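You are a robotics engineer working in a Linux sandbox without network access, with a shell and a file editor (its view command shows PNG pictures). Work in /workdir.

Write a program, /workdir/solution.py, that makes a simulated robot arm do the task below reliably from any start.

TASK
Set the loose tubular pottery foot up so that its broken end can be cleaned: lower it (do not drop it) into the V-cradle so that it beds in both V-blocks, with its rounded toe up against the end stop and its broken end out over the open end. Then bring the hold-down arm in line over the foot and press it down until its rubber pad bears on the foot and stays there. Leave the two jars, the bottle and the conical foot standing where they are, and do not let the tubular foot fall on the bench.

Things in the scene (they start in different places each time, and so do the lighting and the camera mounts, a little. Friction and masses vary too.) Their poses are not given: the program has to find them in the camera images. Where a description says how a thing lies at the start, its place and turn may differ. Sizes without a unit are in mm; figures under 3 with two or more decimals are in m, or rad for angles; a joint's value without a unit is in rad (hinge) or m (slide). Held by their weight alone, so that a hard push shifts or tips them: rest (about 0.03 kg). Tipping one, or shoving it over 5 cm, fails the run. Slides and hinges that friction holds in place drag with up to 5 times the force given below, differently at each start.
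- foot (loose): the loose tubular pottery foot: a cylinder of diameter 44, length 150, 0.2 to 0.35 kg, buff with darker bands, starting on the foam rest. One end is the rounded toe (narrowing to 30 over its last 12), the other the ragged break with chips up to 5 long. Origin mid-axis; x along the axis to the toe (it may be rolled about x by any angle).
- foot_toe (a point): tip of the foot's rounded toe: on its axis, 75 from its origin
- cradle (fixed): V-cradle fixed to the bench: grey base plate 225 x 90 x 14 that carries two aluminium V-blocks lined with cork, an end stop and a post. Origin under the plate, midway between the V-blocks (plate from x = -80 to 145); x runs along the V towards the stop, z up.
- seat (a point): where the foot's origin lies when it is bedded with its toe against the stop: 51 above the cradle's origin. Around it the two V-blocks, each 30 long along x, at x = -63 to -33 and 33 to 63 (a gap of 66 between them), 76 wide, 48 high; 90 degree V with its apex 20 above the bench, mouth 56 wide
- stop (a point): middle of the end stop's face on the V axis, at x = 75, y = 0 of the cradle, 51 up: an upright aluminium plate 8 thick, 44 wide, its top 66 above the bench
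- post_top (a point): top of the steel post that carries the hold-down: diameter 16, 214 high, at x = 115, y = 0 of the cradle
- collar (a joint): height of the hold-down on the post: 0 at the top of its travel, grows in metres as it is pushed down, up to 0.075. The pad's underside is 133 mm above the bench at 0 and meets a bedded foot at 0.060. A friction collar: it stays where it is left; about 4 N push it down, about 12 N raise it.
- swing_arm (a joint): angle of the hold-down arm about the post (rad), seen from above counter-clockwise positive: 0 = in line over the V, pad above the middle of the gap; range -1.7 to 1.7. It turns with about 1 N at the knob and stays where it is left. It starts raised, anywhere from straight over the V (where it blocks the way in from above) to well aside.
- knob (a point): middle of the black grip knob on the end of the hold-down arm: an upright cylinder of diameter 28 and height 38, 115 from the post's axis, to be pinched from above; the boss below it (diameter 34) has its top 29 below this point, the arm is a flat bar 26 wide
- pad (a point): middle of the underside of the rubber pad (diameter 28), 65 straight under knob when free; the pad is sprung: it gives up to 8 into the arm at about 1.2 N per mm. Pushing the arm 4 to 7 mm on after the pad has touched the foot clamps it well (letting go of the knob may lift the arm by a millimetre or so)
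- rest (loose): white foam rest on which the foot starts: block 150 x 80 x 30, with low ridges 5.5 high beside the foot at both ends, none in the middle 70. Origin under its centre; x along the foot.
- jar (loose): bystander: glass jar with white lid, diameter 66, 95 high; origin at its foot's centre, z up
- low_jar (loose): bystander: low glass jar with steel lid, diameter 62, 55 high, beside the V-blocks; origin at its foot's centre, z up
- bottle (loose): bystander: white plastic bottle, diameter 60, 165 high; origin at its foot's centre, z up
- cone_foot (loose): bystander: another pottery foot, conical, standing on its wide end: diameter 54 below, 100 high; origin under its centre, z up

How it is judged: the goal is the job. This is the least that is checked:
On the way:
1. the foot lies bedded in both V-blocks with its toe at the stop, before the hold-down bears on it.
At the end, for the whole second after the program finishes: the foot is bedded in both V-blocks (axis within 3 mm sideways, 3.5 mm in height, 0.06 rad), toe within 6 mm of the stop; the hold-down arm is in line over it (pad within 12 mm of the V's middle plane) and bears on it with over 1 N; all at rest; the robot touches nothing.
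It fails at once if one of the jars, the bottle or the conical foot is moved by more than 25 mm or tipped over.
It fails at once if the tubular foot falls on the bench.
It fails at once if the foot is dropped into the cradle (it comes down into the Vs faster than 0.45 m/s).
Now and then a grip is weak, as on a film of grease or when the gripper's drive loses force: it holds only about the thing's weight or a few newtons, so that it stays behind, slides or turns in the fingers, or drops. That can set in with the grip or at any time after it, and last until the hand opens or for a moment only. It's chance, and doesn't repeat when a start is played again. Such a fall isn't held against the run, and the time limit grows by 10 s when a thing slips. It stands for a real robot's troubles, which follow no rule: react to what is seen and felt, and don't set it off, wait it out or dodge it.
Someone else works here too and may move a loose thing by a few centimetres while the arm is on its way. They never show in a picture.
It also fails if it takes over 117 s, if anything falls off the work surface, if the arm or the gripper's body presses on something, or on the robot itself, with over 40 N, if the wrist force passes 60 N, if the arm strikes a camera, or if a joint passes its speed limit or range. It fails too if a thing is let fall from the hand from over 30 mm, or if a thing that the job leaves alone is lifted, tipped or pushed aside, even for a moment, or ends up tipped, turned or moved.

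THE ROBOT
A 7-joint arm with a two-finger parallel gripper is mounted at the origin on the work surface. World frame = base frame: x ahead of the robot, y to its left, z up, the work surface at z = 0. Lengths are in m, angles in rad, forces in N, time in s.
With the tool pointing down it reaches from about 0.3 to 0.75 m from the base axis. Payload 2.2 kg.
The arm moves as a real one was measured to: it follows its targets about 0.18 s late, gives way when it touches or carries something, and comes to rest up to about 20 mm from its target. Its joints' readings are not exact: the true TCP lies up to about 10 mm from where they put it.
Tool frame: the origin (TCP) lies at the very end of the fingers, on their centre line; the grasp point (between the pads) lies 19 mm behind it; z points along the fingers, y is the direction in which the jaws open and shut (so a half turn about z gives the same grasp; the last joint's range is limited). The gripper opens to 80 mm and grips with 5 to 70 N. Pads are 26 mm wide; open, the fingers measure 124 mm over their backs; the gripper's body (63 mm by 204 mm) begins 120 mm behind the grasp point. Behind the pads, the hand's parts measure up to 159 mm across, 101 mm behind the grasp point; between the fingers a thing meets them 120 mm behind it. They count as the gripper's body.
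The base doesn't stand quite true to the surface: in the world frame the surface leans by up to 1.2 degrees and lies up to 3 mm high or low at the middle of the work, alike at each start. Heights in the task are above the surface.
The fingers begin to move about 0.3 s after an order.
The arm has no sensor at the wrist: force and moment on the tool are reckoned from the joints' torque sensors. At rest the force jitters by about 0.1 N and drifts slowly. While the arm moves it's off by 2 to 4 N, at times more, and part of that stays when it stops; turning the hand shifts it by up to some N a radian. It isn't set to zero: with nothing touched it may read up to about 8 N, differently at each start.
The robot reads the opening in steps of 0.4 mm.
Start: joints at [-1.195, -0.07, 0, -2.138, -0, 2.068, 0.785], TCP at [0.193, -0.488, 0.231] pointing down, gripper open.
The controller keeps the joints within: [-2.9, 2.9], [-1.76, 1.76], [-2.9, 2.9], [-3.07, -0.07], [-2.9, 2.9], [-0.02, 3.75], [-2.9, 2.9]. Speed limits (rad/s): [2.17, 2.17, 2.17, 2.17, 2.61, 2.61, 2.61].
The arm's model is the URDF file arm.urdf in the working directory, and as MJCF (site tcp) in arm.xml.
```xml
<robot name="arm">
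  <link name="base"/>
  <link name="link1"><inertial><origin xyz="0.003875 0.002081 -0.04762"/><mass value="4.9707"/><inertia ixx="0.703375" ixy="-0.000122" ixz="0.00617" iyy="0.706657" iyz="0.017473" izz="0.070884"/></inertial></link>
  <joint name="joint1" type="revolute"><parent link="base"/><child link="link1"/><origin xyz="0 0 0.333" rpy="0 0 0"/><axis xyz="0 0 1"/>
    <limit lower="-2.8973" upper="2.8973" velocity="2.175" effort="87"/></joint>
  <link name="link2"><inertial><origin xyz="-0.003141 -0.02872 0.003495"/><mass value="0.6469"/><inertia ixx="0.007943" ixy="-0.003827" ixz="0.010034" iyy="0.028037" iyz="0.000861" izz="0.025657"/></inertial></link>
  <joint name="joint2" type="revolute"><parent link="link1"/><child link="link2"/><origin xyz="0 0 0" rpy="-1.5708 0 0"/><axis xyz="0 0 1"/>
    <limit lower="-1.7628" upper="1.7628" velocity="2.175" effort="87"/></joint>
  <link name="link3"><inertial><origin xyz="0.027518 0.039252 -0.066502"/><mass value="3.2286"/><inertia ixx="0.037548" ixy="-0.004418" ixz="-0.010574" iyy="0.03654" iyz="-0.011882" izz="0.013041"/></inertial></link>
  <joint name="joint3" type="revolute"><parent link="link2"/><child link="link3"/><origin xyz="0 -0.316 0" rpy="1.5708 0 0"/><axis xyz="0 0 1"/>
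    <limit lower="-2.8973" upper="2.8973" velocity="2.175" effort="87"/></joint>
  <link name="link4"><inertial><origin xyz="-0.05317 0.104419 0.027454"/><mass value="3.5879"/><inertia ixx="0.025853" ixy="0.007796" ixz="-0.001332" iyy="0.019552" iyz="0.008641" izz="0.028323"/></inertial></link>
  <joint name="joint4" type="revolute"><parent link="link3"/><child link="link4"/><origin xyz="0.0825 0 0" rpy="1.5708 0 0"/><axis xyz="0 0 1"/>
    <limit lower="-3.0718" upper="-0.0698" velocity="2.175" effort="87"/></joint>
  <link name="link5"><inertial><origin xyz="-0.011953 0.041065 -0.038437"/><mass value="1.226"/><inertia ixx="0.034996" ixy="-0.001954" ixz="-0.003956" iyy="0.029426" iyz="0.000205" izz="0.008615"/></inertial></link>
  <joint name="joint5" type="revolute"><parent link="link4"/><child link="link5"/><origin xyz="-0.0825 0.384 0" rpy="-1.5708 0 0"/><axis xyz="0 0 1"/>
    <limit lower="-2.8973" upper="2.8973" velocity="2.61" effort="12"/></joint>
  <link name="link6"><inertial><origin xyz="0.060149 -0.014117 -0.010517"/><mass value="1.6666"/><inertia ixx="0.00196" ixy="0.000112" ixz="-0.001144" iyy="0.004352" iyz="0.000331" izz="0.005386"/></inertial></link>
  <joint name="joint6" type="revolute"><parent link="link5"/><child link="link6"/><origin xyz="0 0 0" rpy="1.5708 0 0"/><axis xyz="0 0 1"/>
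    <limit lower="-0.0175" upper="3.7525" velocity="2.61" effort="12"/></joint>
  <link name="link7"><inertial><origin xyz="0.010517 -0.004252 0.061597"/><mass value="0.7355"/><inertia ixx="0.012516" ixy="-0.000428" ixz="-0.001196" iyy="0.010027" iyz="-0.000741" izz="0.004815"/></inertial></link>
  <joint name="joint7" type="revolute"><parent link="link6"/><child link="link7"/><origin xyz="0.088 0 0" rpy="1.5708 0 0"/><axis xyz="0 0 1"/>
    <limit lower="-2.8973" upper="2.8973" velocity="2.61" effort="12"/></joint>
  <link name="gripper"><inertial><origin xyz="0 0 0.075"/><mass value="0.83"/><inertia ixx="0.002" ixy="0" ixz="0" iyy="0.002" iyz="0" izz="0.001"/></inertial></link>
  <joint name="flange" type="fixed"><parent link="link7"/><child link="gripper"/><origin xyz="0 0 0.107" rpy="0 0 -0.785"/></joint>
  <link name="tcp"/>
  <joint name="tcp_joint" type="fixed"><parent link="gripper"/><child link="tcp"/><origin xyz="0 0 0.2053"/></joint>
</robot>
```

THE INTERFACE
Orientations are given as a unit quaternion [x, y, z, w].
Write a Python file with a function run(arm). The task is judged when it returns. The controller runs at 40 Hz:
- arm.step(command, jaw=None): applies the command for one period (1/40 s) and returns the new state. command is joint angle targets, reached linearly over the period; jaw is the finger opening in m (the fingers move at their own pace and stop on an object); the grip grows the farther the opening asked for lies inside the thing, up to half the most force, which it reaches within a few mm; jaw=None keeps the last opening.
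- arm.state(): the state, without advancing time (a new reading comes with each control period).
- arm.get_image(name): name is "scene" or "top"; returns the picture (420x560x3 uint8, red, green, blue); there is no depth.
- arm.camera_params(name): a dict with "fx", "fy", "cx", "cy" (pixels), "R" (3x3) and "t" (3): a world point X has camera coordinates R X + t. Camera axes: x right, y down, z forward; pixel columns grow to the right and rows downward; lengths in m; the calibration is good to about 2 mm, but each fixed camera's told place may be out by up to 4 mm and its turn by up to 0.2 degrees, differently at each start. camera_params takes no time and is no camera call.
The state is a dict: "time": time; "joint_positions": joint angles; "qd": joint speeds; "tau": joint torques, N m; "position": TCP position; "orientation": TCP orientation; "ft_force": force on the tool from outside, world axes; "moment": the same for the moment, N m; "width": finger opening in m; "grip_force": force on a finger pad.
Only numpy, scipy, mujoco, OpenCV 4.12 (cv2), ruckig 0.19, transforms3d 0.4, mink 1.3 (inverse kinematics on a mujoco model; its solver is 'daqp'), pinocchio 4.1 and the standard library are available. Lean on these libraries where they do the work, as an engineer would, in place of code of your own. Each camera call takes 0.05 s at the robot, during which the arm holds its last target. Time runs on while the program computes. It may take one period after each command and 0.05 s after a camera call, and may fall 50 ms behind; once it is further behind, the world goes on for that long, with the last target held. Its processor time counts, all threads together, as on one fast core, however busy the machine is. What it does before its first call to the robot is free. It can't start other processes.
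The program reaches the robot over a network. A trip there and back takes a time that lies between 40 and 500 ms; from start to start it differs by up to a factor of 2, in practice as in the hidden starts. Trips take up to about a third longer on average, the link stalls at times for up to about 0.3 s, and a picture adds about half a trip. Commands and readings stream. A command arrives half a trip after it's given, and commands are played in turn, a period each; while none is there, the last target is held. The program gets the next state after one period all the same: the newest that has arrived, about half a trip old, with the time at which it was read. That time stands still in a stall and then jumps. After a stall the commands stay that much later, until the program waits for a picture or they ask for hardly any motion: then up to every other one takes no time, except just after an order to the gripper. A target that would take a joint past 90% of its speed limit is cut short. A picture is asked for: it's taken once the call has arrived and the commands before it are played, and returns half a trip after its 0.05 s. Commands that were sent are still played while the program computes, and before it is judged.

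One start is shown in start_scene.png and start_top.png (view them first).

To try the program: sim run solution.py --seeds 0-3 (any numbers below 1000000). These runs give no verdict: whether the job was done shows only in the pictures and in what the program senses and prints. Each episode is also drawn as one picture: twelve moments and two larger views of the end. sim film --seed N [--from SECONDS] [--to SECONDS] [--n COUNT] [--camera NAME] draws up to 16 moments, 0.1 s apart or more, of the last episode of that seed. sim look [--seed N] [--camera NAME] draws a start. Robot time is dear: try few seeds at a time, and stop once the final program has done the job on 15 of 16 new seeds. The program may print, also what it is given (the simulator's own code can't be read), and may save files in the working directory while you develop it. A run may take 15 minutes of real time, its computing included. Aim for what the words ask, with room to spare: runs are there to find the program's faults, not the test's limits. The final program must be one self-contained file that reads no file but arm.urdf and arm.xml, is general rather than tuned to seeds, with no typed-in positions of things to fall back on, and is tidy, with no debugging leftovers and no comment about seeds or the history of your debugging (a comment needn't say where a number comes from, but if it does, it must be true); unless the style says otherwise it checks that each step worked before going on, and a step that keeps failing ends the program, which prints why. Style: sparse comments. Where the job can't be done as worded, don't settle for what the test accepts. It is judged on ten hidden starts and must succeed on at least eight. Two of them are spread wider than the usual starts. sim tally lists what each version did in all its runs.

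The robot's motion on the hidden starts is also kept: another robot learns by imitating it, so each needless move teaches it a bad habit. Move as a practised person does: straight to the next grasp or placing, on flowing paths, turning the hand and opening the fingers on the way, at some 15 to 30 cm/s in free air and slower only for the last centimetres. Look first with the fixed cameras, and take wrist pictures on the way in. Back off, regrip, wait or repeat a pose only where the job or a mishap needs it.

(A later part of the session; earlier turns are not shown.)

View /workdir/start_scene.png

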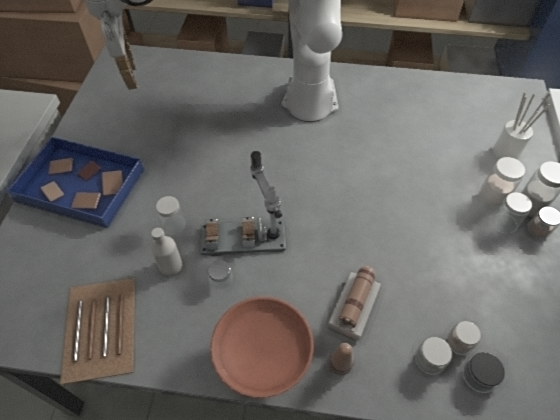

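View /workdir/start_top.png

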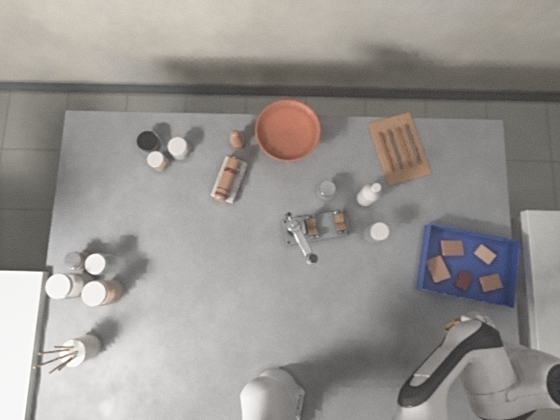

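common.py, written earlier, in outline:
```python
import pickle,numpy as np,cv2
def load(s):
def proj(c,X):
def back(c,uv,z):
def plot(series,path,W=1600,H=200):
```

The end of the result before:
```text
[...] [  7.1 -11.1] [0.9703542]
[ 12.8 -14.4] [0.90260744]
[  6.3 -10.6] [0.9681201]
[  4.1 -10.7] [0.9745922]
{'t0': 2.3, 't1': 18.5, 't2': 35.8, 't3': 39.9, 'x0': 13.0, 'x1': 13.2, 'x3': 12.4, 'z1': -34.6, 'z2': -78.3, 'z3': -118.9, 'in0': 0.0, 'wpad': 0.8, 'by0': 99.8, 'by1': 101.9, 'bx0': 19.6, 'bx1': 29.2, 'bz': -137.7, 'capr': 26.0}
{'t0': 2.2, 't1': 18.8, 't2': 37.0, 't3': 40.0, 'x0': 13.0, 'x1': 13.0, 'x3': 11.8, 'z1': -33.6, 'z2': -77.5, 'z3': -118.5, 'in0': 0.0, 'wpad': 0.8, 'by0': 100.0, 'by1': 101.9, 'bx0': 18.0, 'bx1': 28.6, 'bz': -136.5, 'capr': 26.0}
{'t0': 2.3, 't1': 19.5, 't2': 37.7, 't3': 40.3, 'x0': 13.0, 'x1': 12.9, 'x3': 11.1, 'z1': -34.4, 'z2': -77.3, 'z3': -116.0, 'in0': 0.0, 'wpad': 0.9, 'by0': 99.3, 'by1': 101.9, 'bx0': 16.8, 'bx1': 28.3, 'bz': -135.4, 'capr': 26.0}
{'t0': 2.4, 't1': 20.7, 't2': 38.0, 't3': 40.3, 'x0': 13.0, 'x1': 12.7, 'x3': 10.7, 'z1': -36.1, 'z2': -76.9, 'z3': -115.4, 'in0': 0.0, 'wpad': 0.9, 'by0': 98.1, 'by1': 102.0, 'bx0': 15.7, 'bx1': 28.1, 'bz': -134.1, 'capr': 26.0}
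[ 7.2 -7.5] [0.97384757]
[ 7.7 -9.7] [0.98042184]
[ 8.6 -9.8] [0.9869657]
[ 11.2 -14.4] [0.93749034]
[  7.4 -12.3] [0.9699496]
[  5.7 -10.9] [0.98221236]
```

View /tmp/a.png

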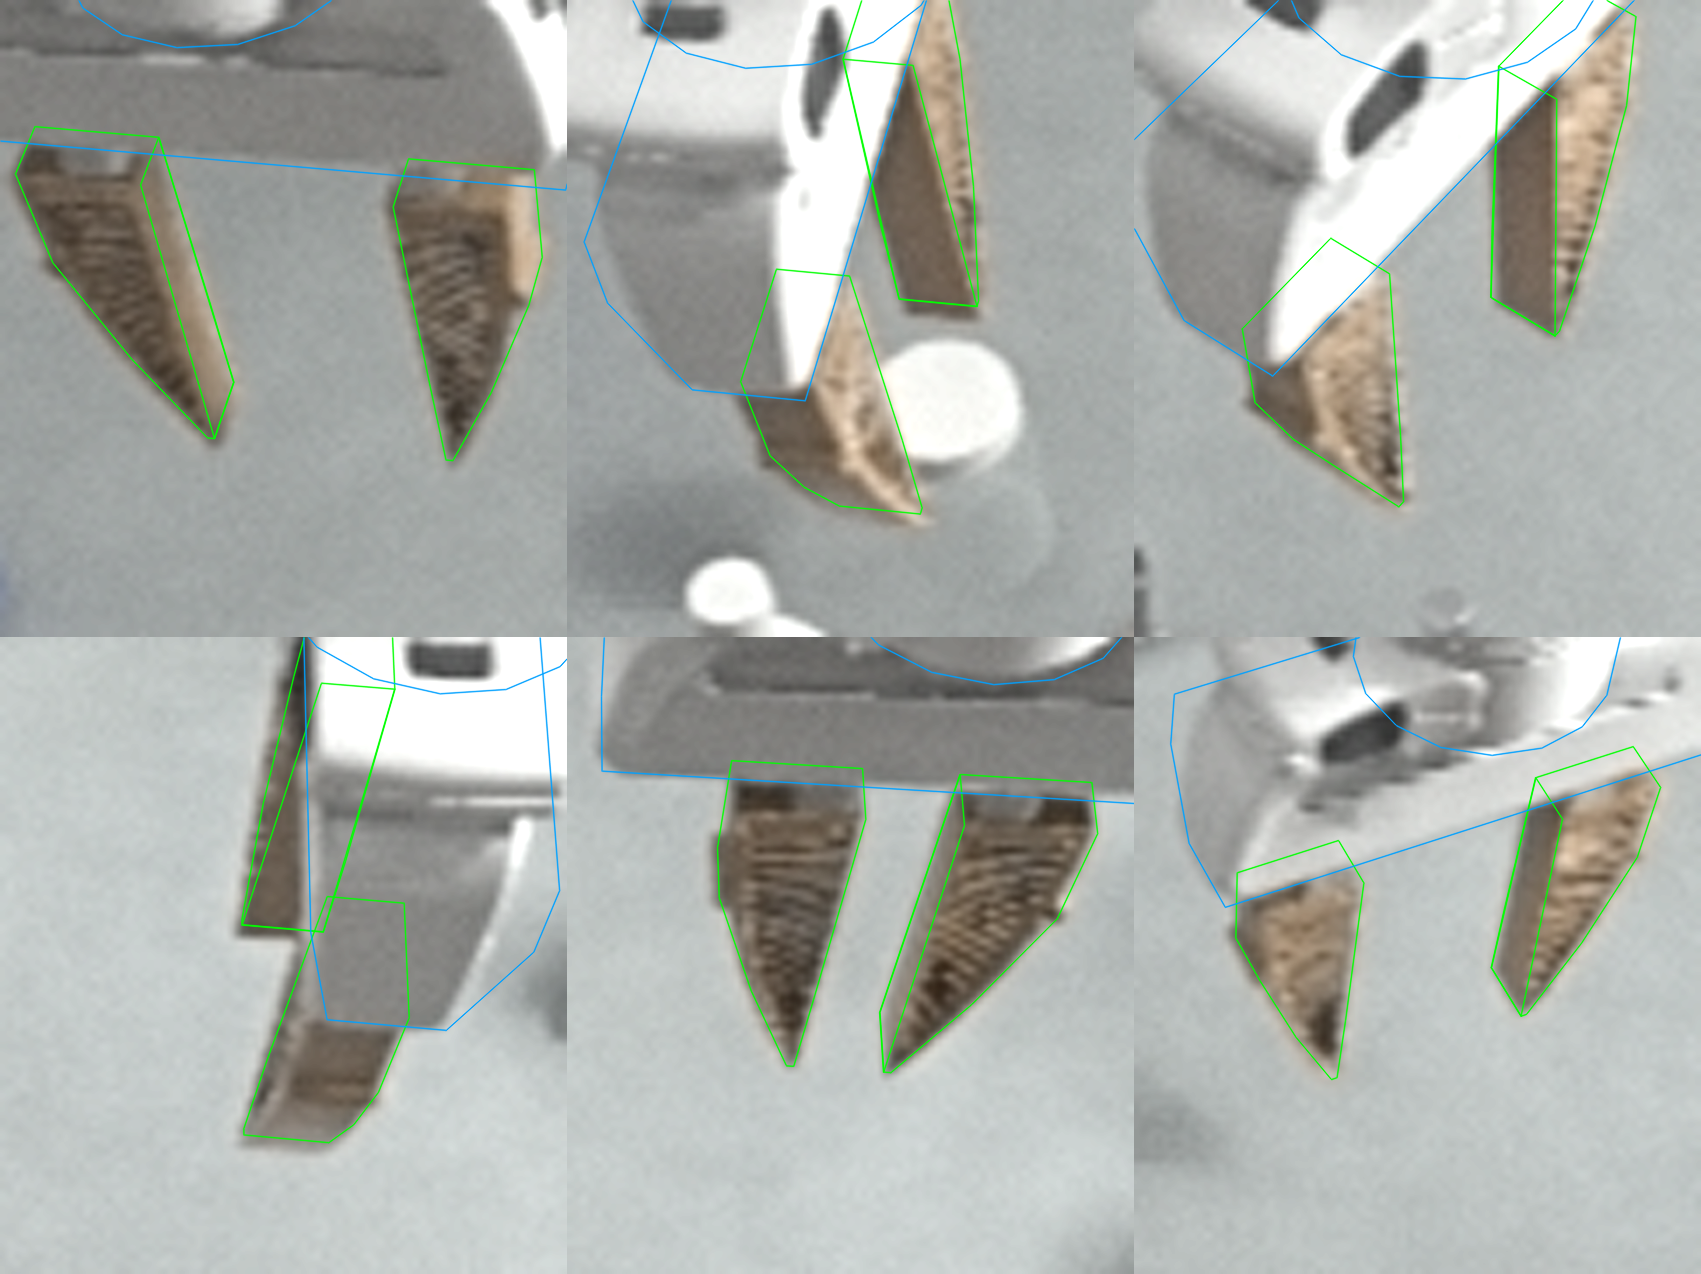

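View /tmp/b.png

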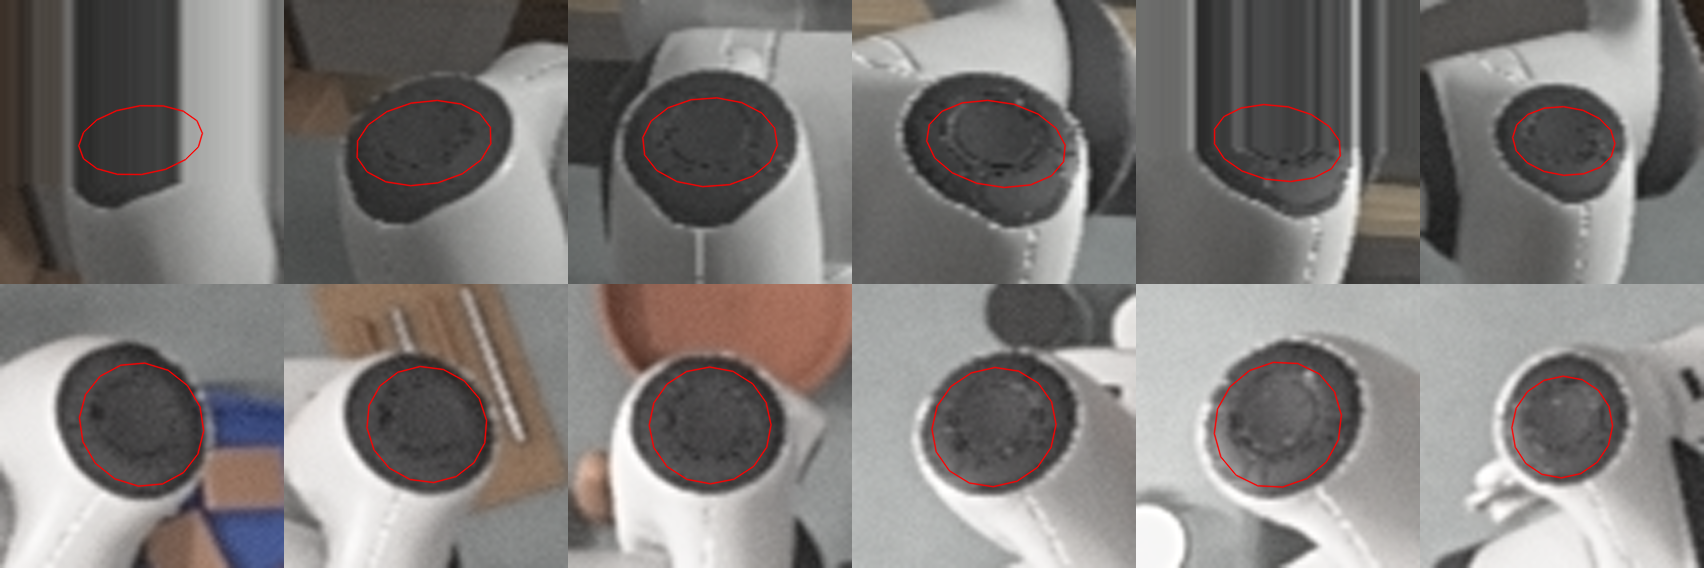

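```bash
cd /workdir; cat > mot.py <<'E'
import mink, mujoco, ruckig
import numpy as np
from scipy.spatial.transform import Rotation
UP = np.array([0.0, 0.0, 1.0])
def rot(yaw, pitch=0.0, roll=0.0):
    return Rotation.from_euler("ZYX", [yaw, pitch, roll]).as_matrix()
DT = 1 / 40
JOINT_STIFFNESS = np.diag([37.0, 25, 50, 24, 35, 16, 9])
FLANGE_STIFFNESS = np.diag([450.0] * 3 + [34.0] * 3)
FRICTION = np.array([0.59, 1.22, 0.45, 0.81, 0.8, 0.59, 0.72])
SAG = 3.7
LEAD = 0.1
DOWN = np.diag([1.0, -1.0, -1.0])

class Robot:
    def __init__(self, arm):
        self.arm = arm
        self.model = mujoco.MjModel.from_xml_path("arm.xml")
        self.model.jnt_range[:] += [0.07, -0.07]
        self.ik = mink.Configuration(self.model)
        self.goal = mink.FrameTask("tcp", "site", 1.0, 0.5)
        self.elbow = mink.PostureTask(self.model, [0, 0, 0.02, 0, 0, 0, 0])
        self.elbow.set_target(np.zeros(7))
        self.limits = [mink.ConfigurationLimit(self.model)]
        self.state = arm.state()
        self.ik.update(self.state["joint_positions"])
        x = Rotation.from_quat(self.state["orientation"]).as_matrix()[:, 0]
        self.pose = np.r_[self.state["position"], np.arctan2(x[1], x[0]), 0, 0]
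        self.drag = np.zeros(7)
        self.push = SAG * UP
        self.jaw = None
        self.log=[]

    def send(self, pose):
        self.pose = np.array(pose)
        before = self.ik.q
        R = mink.SO3.from_matrix(rot(*pose[3:]) @ DOWN)
        self.goal.set_target(mink.SE3.from_rotation_and_translation(R, self.pose[:3]))
        for _ in range(2):
            self.ik.integrate_inplace(mink.solve_ik(self.ik, [self.goal, self.elbow], DT, "daqp", 1e-6, limits=self.limits), DT)
        q = self.ik.q
        self.drag = np.clip(self.drag + np.clip((q - before) / 0.0015, -0.4, 0.4), -1, 1)
        tip, flange = np.zeros((2, 6, 7))
        mujoco.mj_jacSite(self.model, self.ik.data, tip[:3], tip[3:], 0)
        mujoco.mj_jacBody(self.model, self.ik.data, flange[:3], flange[3:], self.model.body("gripper").id)
        stiffness = JOINT_STIFFNESS + flange.T @ FLANGE_STIFFNESS @ flange
        self.C = tip @ np.linalg.solve(stiffness, tip.T)
        torque = 0.9 * FRICTION * self.drag + tip[:3].T @ self.push
        cmd=q + LEAD * (q - before) / DT + np.linalg.solve(stiffness, torque)
        self.state = self.arm.step(cmd, self.jaw)
        self.log.append((cmd,self.pose.copy(),self.state,q))

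    def hold(self, T):
        for _ in range(round(T / DT)):
            self.send(self.pose)

    def glide(self, goal, speed=0.28):
        a=self.pose.copy(); b=np.array(goal,float)
        L=max(np.linalg.norm((b-a)*[1,1,1,.2,.2,.2]),1e-4)
        i=ruckig.InputParameter(1); i.target_position=[L]; i.max_velocity=[speed]; i.max_acceleration=[.6]; i.max_jerk=[2.5]
        tr=ruckig.Trajectory(1); ruckig.Ruckig(1).calculate(i,tr)
        for t in np.arange(DT,tr.duration+DT,DT):
            self.send(a+(b-a)*tr.at_time(t)[0][0]/L)
E
cat > exp2_tail.py <<'E'
import pickle,time
def run(arm):
    r=Robot(arm);pics=[];touch=[]
    def pic(): pics.append(({c:arm.get_image(c) for c in ('top','scene')},arm.state(),len(r.log)))
    pic()
    for (x,y,yaw,roll),via in (((.33,-.2,0,0),None),((.31,.12,1.2,0),None)):
        r.glide([x,y,.10,yaw,0,roll]);r.hold(.3);pic()
        r.glide([x,y,.025,yaw,0,roll],.15);r.hold(.1)
        f0=None
        for k in range(150):
            r.send(r.pose-[0,0,.02*DT,0,0,0])
            if k==12:f0=r.state['ft_force'][2]
            if k>12 and r.state['ft_force'][2]-f0>5:break
        r.hold(.5);touch.append(r.state['position']);print('touch',np.round(r.state['position'],4),np.round(r.state['ft_force'][2]-f0,1))
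        r.glide([x,y,.10,yaw,0,roll])
    r.glide([.33,.12,.27,1.2,0,0]);r.glide([.55,.1,.27,1.2,0,.25]);r.hold(.4);r.glide([.55,.1,.27,1.2,.2,-.1]);r.hold(.5)
    pickle.dump(dict(log=r.log,pics=pics,cam={c:arm.camera_params(c) for c in ('top','scene')}),open(f'logs/e2_{time.time():.3f}.pkl','wb'))
E
cat mot.py exp2_tail.py > exp2.py; python - <<'E'
from common import *
from mot import *
class A:
    def state(s): return dict(joint_positions=np.array([-1.195,-.07,0,-2.138,0,2.068,.785]),position=np.array([.193,-.488,.231]),orientation=np.array([.8267,-.5626,0,0]))
    def step(s,q,j): return s.state()
r=Robot(A());import time;t=time.time()
for x in(.4,.55,.68):
    r.glide([x,0,.15,1.57,0,0]);print(np.round(r.C[:,:3]*1e3,2),r.ik.q)
print((time.time()-t)/len(r.log))
E
sim run exp2.py --seeds 0,2,4,5
```

```text
[[ 2.27 -0.    0.56]
 [-0.    2.01 -0.  ]
 [ 0.56 -0.    1.55]
 [ 0.    2.06 -0.  ]
 [-4.61 -0.   -1.72]
 [ 0.    0.34 -0.  ]] [-0.00000859 -0.34221913  0.         -2.64730031 -0.00000932  2.30508119 -0.78499988]
[[ 2.37 -0.    0.38]
 [-0.    2.42 -0.  ]
 [ 0.38 -0.    1.76]
 [ 0.    2.47 -0.  ]
 [-4.82 -0.   -1.53]
 [ 0.    0.3  -0.  ]] [-0.00000363  0.09364104  0.         -2.15799634 -0.00000941  2.25163738 -0.78499839]
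[[ 2.28 -0.    0.26]
 [-0.    2.68 -0.  ]
 [ 0.26 -0.    1.88]
 [-0.    3.15 -0.  ]
 [-5.13  0.   -1.37]
 [ 0.    0.31 -0.  ]] [-0.00000002  0.46937746  0.         -1.61074941 -0.0000075   2.08012687 -0.78499968]
0.00018306756119349012
seed 0: ran (22.39 s)
  peaks (forces smoothed over 0.04 s; joint_speed as a share of its limit): {'wrist_N': 13.95, 'joint_speed': 0.55}
  printed:
    touch [ 0.3298 -0.1967  0.0013] 9.6
    touch [ 0.3093  0.1221 -0.0033] 12.2
seed 2: ran (21.87 s)
  peaks (forces smoothed over 0.04 s; joint_speed as a share of its limit): {'wrist_N': 13.03, 'joint_speed': 0.56}
  printed:
    touch [ 0.33   -0.1969  0.0013] 9.6
    touch [ 0.3092  0.1218 -0.0032] 11.1
seed 4: ran (23.37 s)
  peaks (forces smoothed over 0.04 s; joint_speed as a share of its limit): {'wrist_N': 17.3, 'joint_speed': 0.56}
  printed:
    touch [ 0.3298 -0.1968  0.0011] 12.1
    touch [ 0.3093  0.122  -0.0035] 16.1
seed 5: ran (22.85 s)
  peaks (forces smoothed over 0.04 s; joint_speed as a share of its limit): {'wrist_N': 14.85, 'joint_speed': 0.56}
  printed:
    touch [ 0.3299 -0.1968  0.0012] 11.1
    touch [ 0.3092  0.122  -0.0034] 15.1
seed 0 drawn, picture: /workdir/pics/film_21_0.png
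seed 2 drawn, picture: /workdir/pics/film_21_2.png
seed 4 drawn, picture: /workdir/pics/film_21_4.png
seed 5 drawn, picture: /workdir/pics/film_21_5.png
4 run
```

```bash
cd /workdir; cat > pl.py <<'E'
from common import *
import sys,glob
from scipy.spatial.transform import Rotation
def show(d,path,a=0,b=1e9):
    L=d['log'][int(a*40):int(b*40)];g=lambda k:np.array([l[2][k] for l in L]);P=np.array([l[1] for l in L]);i=a+np.arange(len(L))/40
    E=Rotation.from_matrix(Rotation.from_quat(g('orientation')).as_matrix()@np.diag([1,-1,-1])).as_euler('ZYX');e=(E-P[:,3:]+np.pi)%(2*np.pi)-np.pi
    t=g('time');v=np.linalg.norm(np.diff(g('position'),axis=0),axis=1)/np.maximum(np.diff(t),.008)
    plot([('p',i,np.c_[P[:,:3],g('position')]),('err',i,np.clip((g('position')-P[:,:3])*1e3,-15,15)),('rot err',i,np.clip(e,-.05,.05)),('F',i,g('ft_force')),('M',i,g('moment')),('speed,dt',i[1:],np.c_[v,np.clip(np.diff(t),0,.4)]),('w mm, grip',i,np.c_[g('width')*1e3,g('grip_force')])],path)
if __name__=='__main__':
    f=sorted(glob.glob(sys.argv[1]))[int(sys.argv[2])];show(pickle.load(open(f,'rb')),'/tmp/a.png',*map(float,sys.argv[3:]))
E
python pl.py 'logs/e2*' 2; python - <<'E'
from common import *
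import glob
for f in sorted(glob.glob('logs/e2*')):
    d=pickle.load(open(f,'rb'));L=d['log']
    print([np.round((s['position']-L[n-1][1][:3])*1e3,1) for _,s,n in d['pics'][1:]],np.round(L[-1][2]['joint_positions']-L[-1][3],3),np.round((L[-1][2]['position']-L[-1][1][:3])*1e3,1))
E
```

View /tmp/a.png

```text
[array([ 1.9,  2. , -1. ]), array([ 0.2,  2.4, -1. ])] [ 0.014 -0.001 -0.005  0.    -0.004 -0.002  0.01 ] [-1.2  4.2  0.6]
[array([ 1.9,  2.1, -1. ]), array([ 0.2,  2.4, -1. ])] [ 0.014 -0.    -0.005  0.    -0.004 -0.002  0.01 ] [-1.   3.9  0.4]
[array([ 1.9,  2. , -0.9]), array([ 0.2,  2.2, -0.9])] [ 0.015 -0.001 -0.005  0.    -0.004 -0.002  0.01 ] [-1.2  4.3  0.5]
[array([ 1.9,  2. , -0.9]), array([ 0.1,  2.4, -1. ])] [ 0.014 -0.001 -0.005  0.    -0.004 -0.002  0.01 ] [-1.2  4.2  0.6]
```

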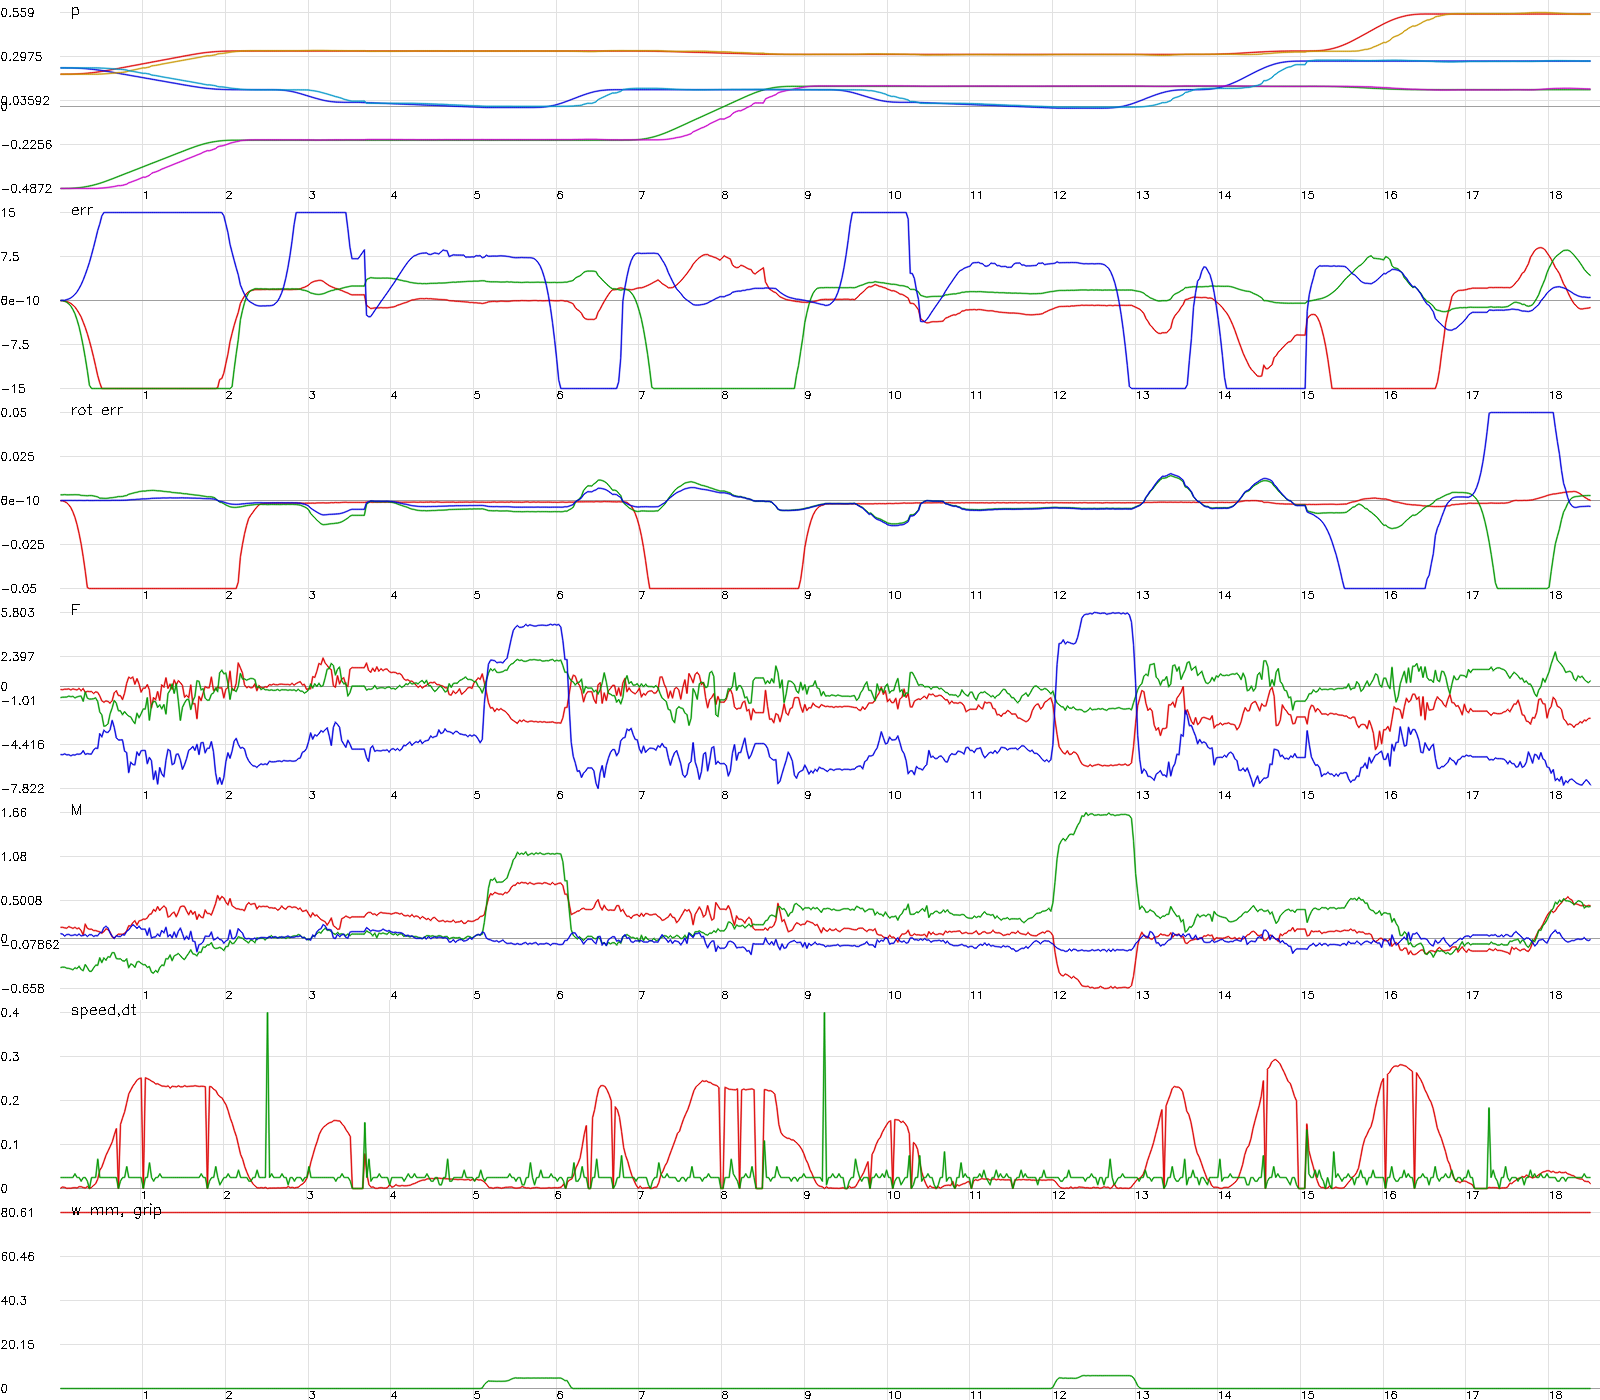

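```bash
cd /workdir; cat > ident2.py <<'E'
from common import *
import glob,mujoco,sys
from scipy.optimize import least_squares
from multiprocessing import Pool
segs=[]
def add(L,a,b):
    L=L[a:b];t=np.array([l[2]['time'] for l in L]);segs.append((t,np.array([l[0] for l in L]),np.array([l[2]['joint_positions'] for l in L])))
d=pickle.load(open(sorted(glob.glob('logs/e1*'))[-1],'rb'));c=[0]+[p[2] for p in d['pics'][1:]]+[len(d['log'])-130]
for a,b in zip(c,c[1:]):add(d['log'],a,b)
for f in sorted(glob.glob('logs/e2*'))[:3]:
    d=pickle.load(open(f,'rb'));L=d['log'];p=[x[2] for x in d['pics']];z=np.array([l[1][2] for l in L])
    add(L,0,p[1]);add(L,p[1],p[1]+85);add(L,p[2],p[2]+85)
    for lo,hi in((p[1],p[2]),(p[2],len(L))):
        k=lo+np.flatnonzero(z[lo:hi]<z[lo:hi].min()+1e-5)[-1];add(L,k+4,hi)
m=mujoco.MjModel.from_xml_path('arm.xml');m.opt.timestep=.005;m.opt.integrator=3;m.opt.gravity[:]=0
m.dof_solimp[:,:2]=[.999,.9999];m.dof_solref[:,0]=.01
NP=29
def roll(x,k,delay):
    Kq=np.array([40,30,50,25,35,25,10])*x[0:7];Dq=np.array([4,6,5,5,3,2,1])*x[7:14];Kx=np.repeat([400*x[14],15*x[15]],3);Dx=np.repeat([37*x[16],2*x[17]],3)
    m.dof_frictionloss[:]=np.abs(x[18:25]);m.dof_damping[:]=Dq;J=np.zeros((6,7));J2=J.copy()
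    t,Q,q=segs[k];n=len(t)
    D=mujoco.MjData(m);D.qpos[:]=q[0];mujoco.mj_forward(m,D)
    tc=np.median(t-np.arange(n)/40)+np.arange(n)/40+delay
    ts=np.arange(t[0],t[-1]+.01,.005);C=np.stack([np.interp(ts,tc,Q[:,j]) for j in range(7)],1);R=[]
    for c in C:
        mujoco.mj_jacSite(m,D,J[:3],J[3:],0);e=c-D.qpos
        mujoco.mj_jac(m,D,J2[:3],J2[3:],D.xpos[8]+x[26]*(D.site_xpos[0]-D.xpos[8]),8)
        D.qfrc_applied[:]=Kq*e+J2.T@(Kx*(J2@e)-Dx*(J2@D.qvel))-J[2]*x[25]+np.array([0,x[27],0,x[28],0,0,0])
        R.append(D.qpos.copy());mujoco.mj_step(m,D)
    R=np.array(R);return np.stack([np.interp(t,ts,R[:,j]) for j in range(7)],1)
def res(x):
    out=[]
    for k,(t,Q,q) in enumerate(segs):
        v=np.abs(np.gradient(q,axis=0))*40;e=(roll(x,k,x[NP+k])-q)*1e3/(1+v/.1)
        if k>=7 and (k-7)%5>=3:e[:30]=0
        out.append(e.ravel())
    return np.r_[np.concatenate(out),(x[:14]-1)*20]
x0=np.r_[np.ones(14),1.1,2,1,2,[.6,1.1,.45,.8,.8,.6,.7],3.5,0,0,0,[.33]*len(segs)]
with Pool(4) as P:
    def jac(x):
        E=np.eye(len(x));r=P.map(res,[x]+[x+E[i]*.01 for i in range(NP)]+[x+E[NP:].sum(0)*.01]);Jm=(np.array(r[1:])-r[0]).T/.01
        own=np.r_[np.concatenate([np.full(s[2].size,k) for k,s in enumerate(segs)]),[-1]*14]
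        return np.c_[Jm[:,:NP],np.stack([Jm[:,NP]*(own==k) for k in range(len(segs))],1)]
    s=least_squares(res,x0,jac,loss='soft_l1',f_scale=1,max_nfev=40)
x=s.x;print('Kq',np.round(x[:7]*[40,30,50,25,35,25,10],1),'Dq',np.round(x[7:14]*[4,6,5,5,3,2,1],1),'Kx',x[14:18]*[400,15,37,2],'f',np.round(x[18:25],2),np.round(x[25:],2),np.mean(np.abs(s.fun)))
pickle.dump(x,open('/tmp/id.pkl','wb'))
k=11;R=roll(x,k,x[NP+k]);t,Q,q=segs[k];i=np.arange(len(t))/40
plot([(f'j{j+1}',i,np.c_[np.clip(R[:,j]-Q[:,j],-.06,.06),np.clip(q[:,j]-Q[:,j],-.06,.06)]) for j in range(7)],f'/tmp/a.png',H=150)
E
time OMP_NUM_THREADS=1 python ident2.py
```

View /tmp/a.png

```text
Kq [36.2 32.5 86.3 24.8 43.4 25.1 10.1] Dq [4.9 6.1 5.  5.4 3.6 2.3 0.8] Kx [316.65748253  19.78651405  28.6846464    2.88491819] f [0.61 1.09 0.67 0.83 1.07 0.67 0.59] [ 1.05  0.44  0.71 -0.71  0.33  0.33  0.35  0.31  0.35  0.36  0.43  0.34  0.34  0.33  0.42  0.35  0.32  0.34  0.33  0.32  0.35  0.27  0.26  0.27  0.26  0.35] 0.6426650033845327

real	1m23.813s
user	4m49.961s
sys	0m0.292s
```

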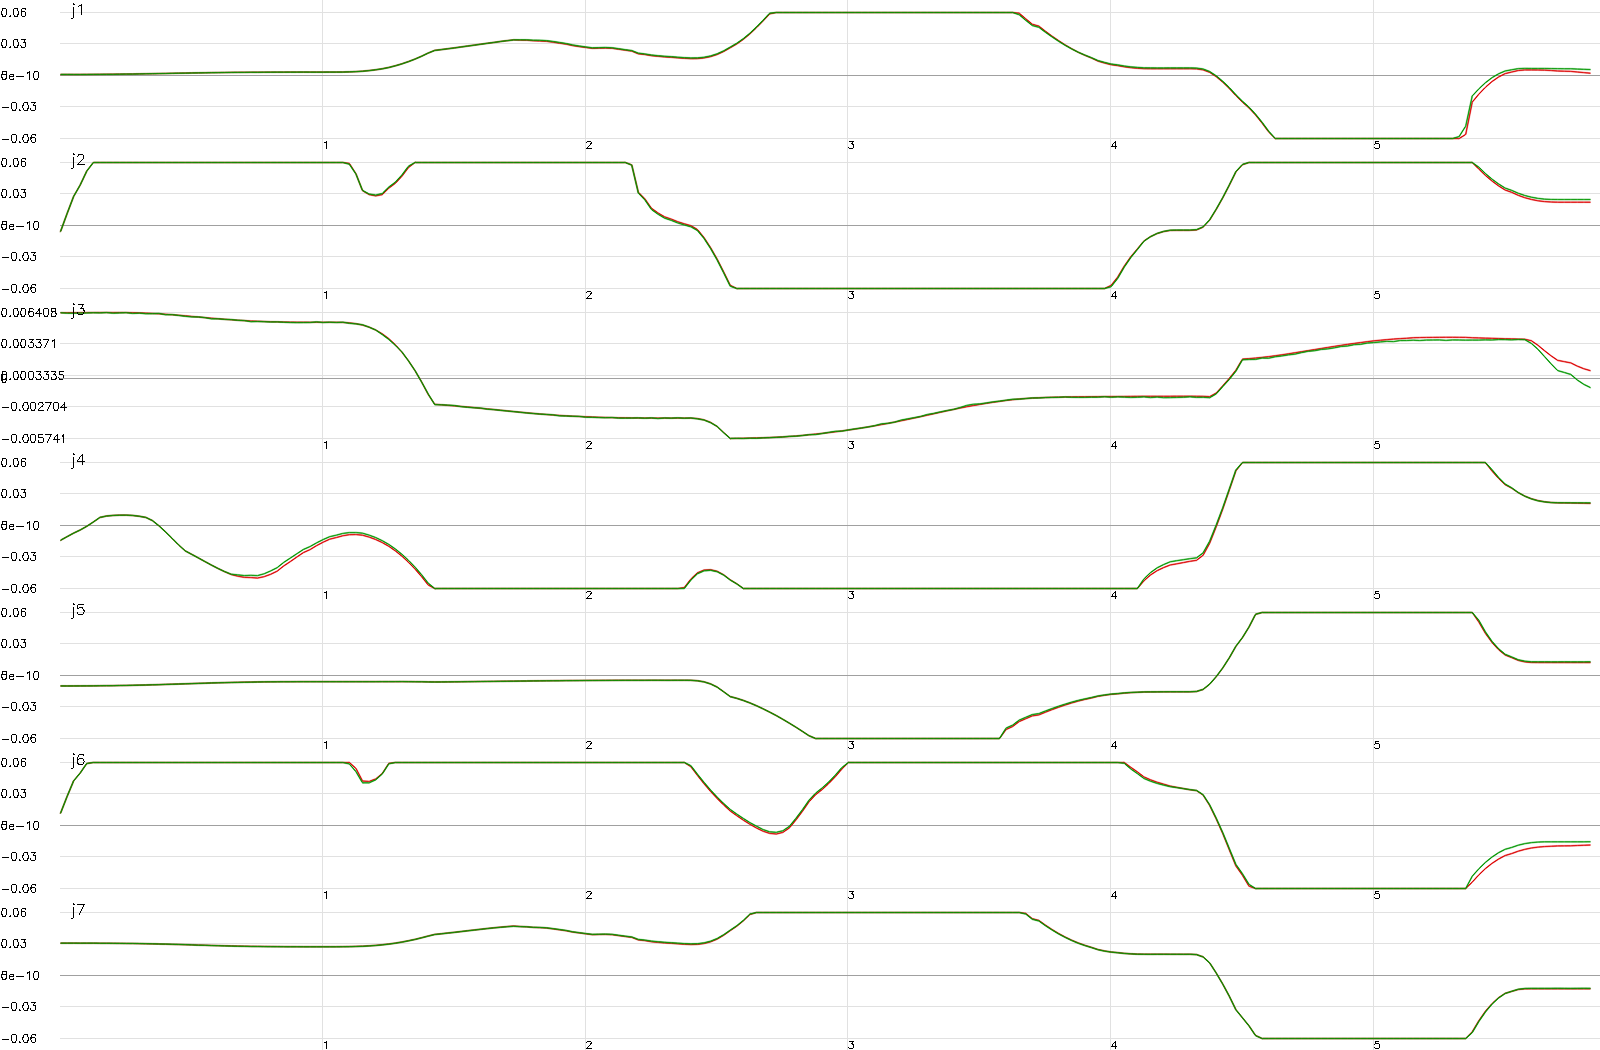

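```bash
cd /workdir; cat > fake.py <<'E'
import numpy as np,mujoco,pickle
from scipy.spatial.transform import Rotation
x=pickle.load(open('/tmp/id.pkl','rb'))
class Fake:
    def __init__(s,delay=12,ext=None):
        s.m=m=mujoco.MjModel.from_xml_path('arm.xml');m.opt.timestep=.005;m.opt.integrator=3;m.opt.gravity[:]=0
        m.dof_solimp[:,:2]=[.999,.9999];m.dof_solref[:,0]=.01
        s.Kq=np.array([40,30,50,25,35,25,10])*x[0:7];m.dof_damping[:]=np.array([4,6,5,5,3,2,1])*x[7:14];s.Kx=np.repeat([400*x[14],15*x[15]],3);s.Dx=np.repeat([37*x[16],2*x[17]],3);m.dof_frictionloss[:]=x[18:25]
        s.D=mujoco.MjData(m);s.D.qpos[:]=[-1.195,-.07,0,-2.138,0,2.068,.785];mujoco.mj_forward(m,s.D);s.c=s.D.qpos.copy();s.ext=ext;s.F=np.zeros(3);s.v=np.zeros(3);s.q=[s.read()]*(delay+1)
    def read(s):
        D=s.D;return dict(time=D.time,joint_positions=D.qpos.copy(),qd=D.qvel.copy(),position=D.site_xpos[0].copy(),orientation=Rotation.from_matrix(D.site_xmat[0].reshape(3,3)).as_quat(),ft_force=s.F.copy(),moment=np.zeros(3),width=.08,grip_force=0)
    def state(s):return s.q[0]
    def step(s,c,jaw=None):
        m,D=s.m,s.D;J=np.zeros((6,7));J2=J.copy()
        for k in range(5):
            mujoco.mj_jacSite(m,D,J[:3],J[3:],0);e=s.c+(c-s.c)*(k+1)/5-D.qpos
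            mujoco.mj_jac(m,D,J2[:3],J2[3:],D.xpos[8]+x[26]*(D.site_xpos[0]-D.xpos[8]),8)
            if s.ext:s.F=s.ext(D.site_xpos[0],J[:3]@D.qvel)
            D.qfrc_applied[:]=s.Kq*e+J2.T@(s.Kx*(J2@e)-s.Dx*(J2@D.qvel))-J[2]*x[25]+np.array([0,x[27],0,x[28],0,0,0])+J[:3].T@s.F
            mujoco.mj_step(m,D)
        s.c=np.array(c);s.q=s.q[1:]+[s.read()];return s.q[0]
E
cp /tmp/id.pkl id.pkl; sed -i "s#/tmp/id.pkl#/workdir/id.pkl#" fake.py
python - <<'E'
s=open('mot.py').read()
a=s.index('JOINT_STIFFNESS =');b=s.index('DOWN =')
s=s[:a]+'''JOINT_STIFFNESS = np.diag([36.0, 32.5, 80, 25, 43, 25, 10])
JOINT_DAMPING = np.diag([4.9, 6.1, 5, 5.4, 3.6, 2.3, 0.8])
HAND_STIFFNESS = np.diag([317.0] * 3 + [20.0] * 3)
HAND_DAMPING = np.diag([29.0] * 3 + [2.9] * 3)
FRICTION = np.array([0.61, 1.09, 0.67, 0.83, 1.07, 0.67, 0.59])
BIAS = np.array([0, -0.71, 0, 0.71, 0, 0, 0])
SAG=1.05
P=dict(f=.95,d=1,m=1,dl=.0015,lp=.3)
'''+s[b:]
a=s.index('        self.drag = np.clip');b=s.index('        self.state = self.arm.step')
s=s[:a]+'''        qd=(q-before)/DT
        self.qdd+=P['lp']*((qd-self.qd)/DT-self.qdd); self.qd=qd
        self.drag = np.clip(self.drag + np.clip((q - before) / P['dl'], -0.4, 0.4), -1, 1)
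        tip, hand = np.zeros((2, 6, 7)); D=self.ik.data
        mujoco.mj_jacSite(self.model, D, tip[:3], tip[3:], 0)
        mujoco.mj_jac(self.model, D, hand[:3], hand[3:], self.pose[:3]-.115*R.as_matrix()[:,2], 8)
        stiffness = JOINT_STIFFNESS + hand.T @ HAND_STIFFNESS @ hand
        damping = JOINT_DAMPING + hand.T @ HAND_DAMPING @ hand
        self.C = tip @ np.linalg.solve(stiffness, tip.T)
        mujoco.mj_forward(self.model,D); inertia=np.zeros(7); mujoco.mj_mulM(self.model,D,inertia,self.qdd)
        torque = P['f'] * FRICTION * self.drag + tip[:3].T @ self.push+BIAS+P['d']*damping@qd+P['m']*inertia
        cmd=q + np.linalg.solve(stiffness, torque)
'''+s[b:]
s=s.replace("self.log=[]","self.log=[];self.qd=np.zeros(7);self.qdd=np.zeros(7)")
open('mot.py','w').write(s)
E
python - <<'E'
from common import *
from mot import *
from fake import Fake
import pl
for p in [dict(d=0,m=0),dict(d=.5,m=0),dict(d=.5,m=.5),dict(d=.8,m=.7),dict(d=1,m=1),dict(d=.8,m=.7,f=1),dict(d=.8,m=.7,f=.9),dict(d=.8,m=.7,f=.95,dl=.0007)]:
    P.update(p);r=Robot(Fake(0));E=[];E2=[]
    for g in [[.5,-.2,.25,1.57],[.5,-.2,.19,1.57],[.4,-.1,.19,.3],[.4,-.1,.26,.3],[.6,.2,.26,1],[.6,.2,.125,1],[.603,.197,.04,1],[.6,.2,.26,1],[.5,-.2,.26,1.6],[.5,-.2,.1,1.6],[.502,-.2,.05,1.6]]:
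        r.glide(g+[0,0]);r.hold(.1);E2.append((r.state['position']-g[:3])*1e3);r.hold(.5);E.append((r.state['position']-g[:3])*1e3)
    C=np.array([l[0] for l in r.log])
    print(p,np.round(np.abs(E2).max(0),1),np.round(np.abs(E).max(0),1),np.round(np.abs(E).mean(0),1),np.round(np.abs(np.diff(C,axis=0)).max(0)*40,2))
pl.show(dict(log=r.log),'/tmp/a.png');print(np.round(r.C[:,:3]*1e3,2))
E
```

```text
{'d': 0, 'm': 0} [2.8 2.9 6.1] [2.6 3.  6.1] [1.1 1.6 3.2] [0.5  0.58 0.06 0.73 0.07 0.61 1.37]
{'d': 0.5, 'm': 0} [2.4 3.4 7.3] [2.2 3.4 7.3] [1.  1.9 3.9] [0.52 0.59 0.06 0.76 0.07 0.62 1.37]
{'d': 0.5, 'm': 0.5} [1.3 1.2 2.6] [1.2 1.2 2.6] [0.4 0.5 1.2] [0.5  0.59 0.06 0.76 0.07 0.61 1.37]
{'d': 0.8, 'm': 0.7} [0.8 1.  2.9] [0.8 1.  2.9] [0.3 0.4 1.3] [0.52 0.6  0.06 0.79 0.07 0.62 1.39]
{'d': 1, 'm': 1} [0.8 0.6 3.1] [0.7 0.6 3.2] [0.3 0.2 1.2] [0.54 0.61 0.06 0.8  0.08 0.62 1.42]
{'d': 0.8, 'm': 0.7, 'f': 1} [0.9 1.2 3.1] [0.9 1.2 3.1] [0.3 0.5 1.5] [0.52 0.6  0.07 0.79 0.08 0.62 1.39]
{'d': 0.8, 'm': 0.7, 'f': 0.9} [0.8 0.8 2.6] [0.8 0.8 2.6] [0.3 0.2 1.1] [0.52 0.6  0.06 0.78 0.07 0.62 1.39]
{'d': 0.8, 'm': 0.7, 'f': 0.95, 'dl': 0.0007} [0.5 0.7 2.9] [0.5 0.7 2.9] [0.2 0.3 1.3] [0.52 0.6  0.07 0.79 0.07 0.62 1.39]
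[[ 2.54  0.04  0.73]
 [ 0.04  2.62 -0.29]
 [ 0.73 -0.29  2.03]
 [-1.17  1.92 -0.87]
 [-4.4   1.17 -2.17]
 [ 0.35  0.88 -0.  ]]
```

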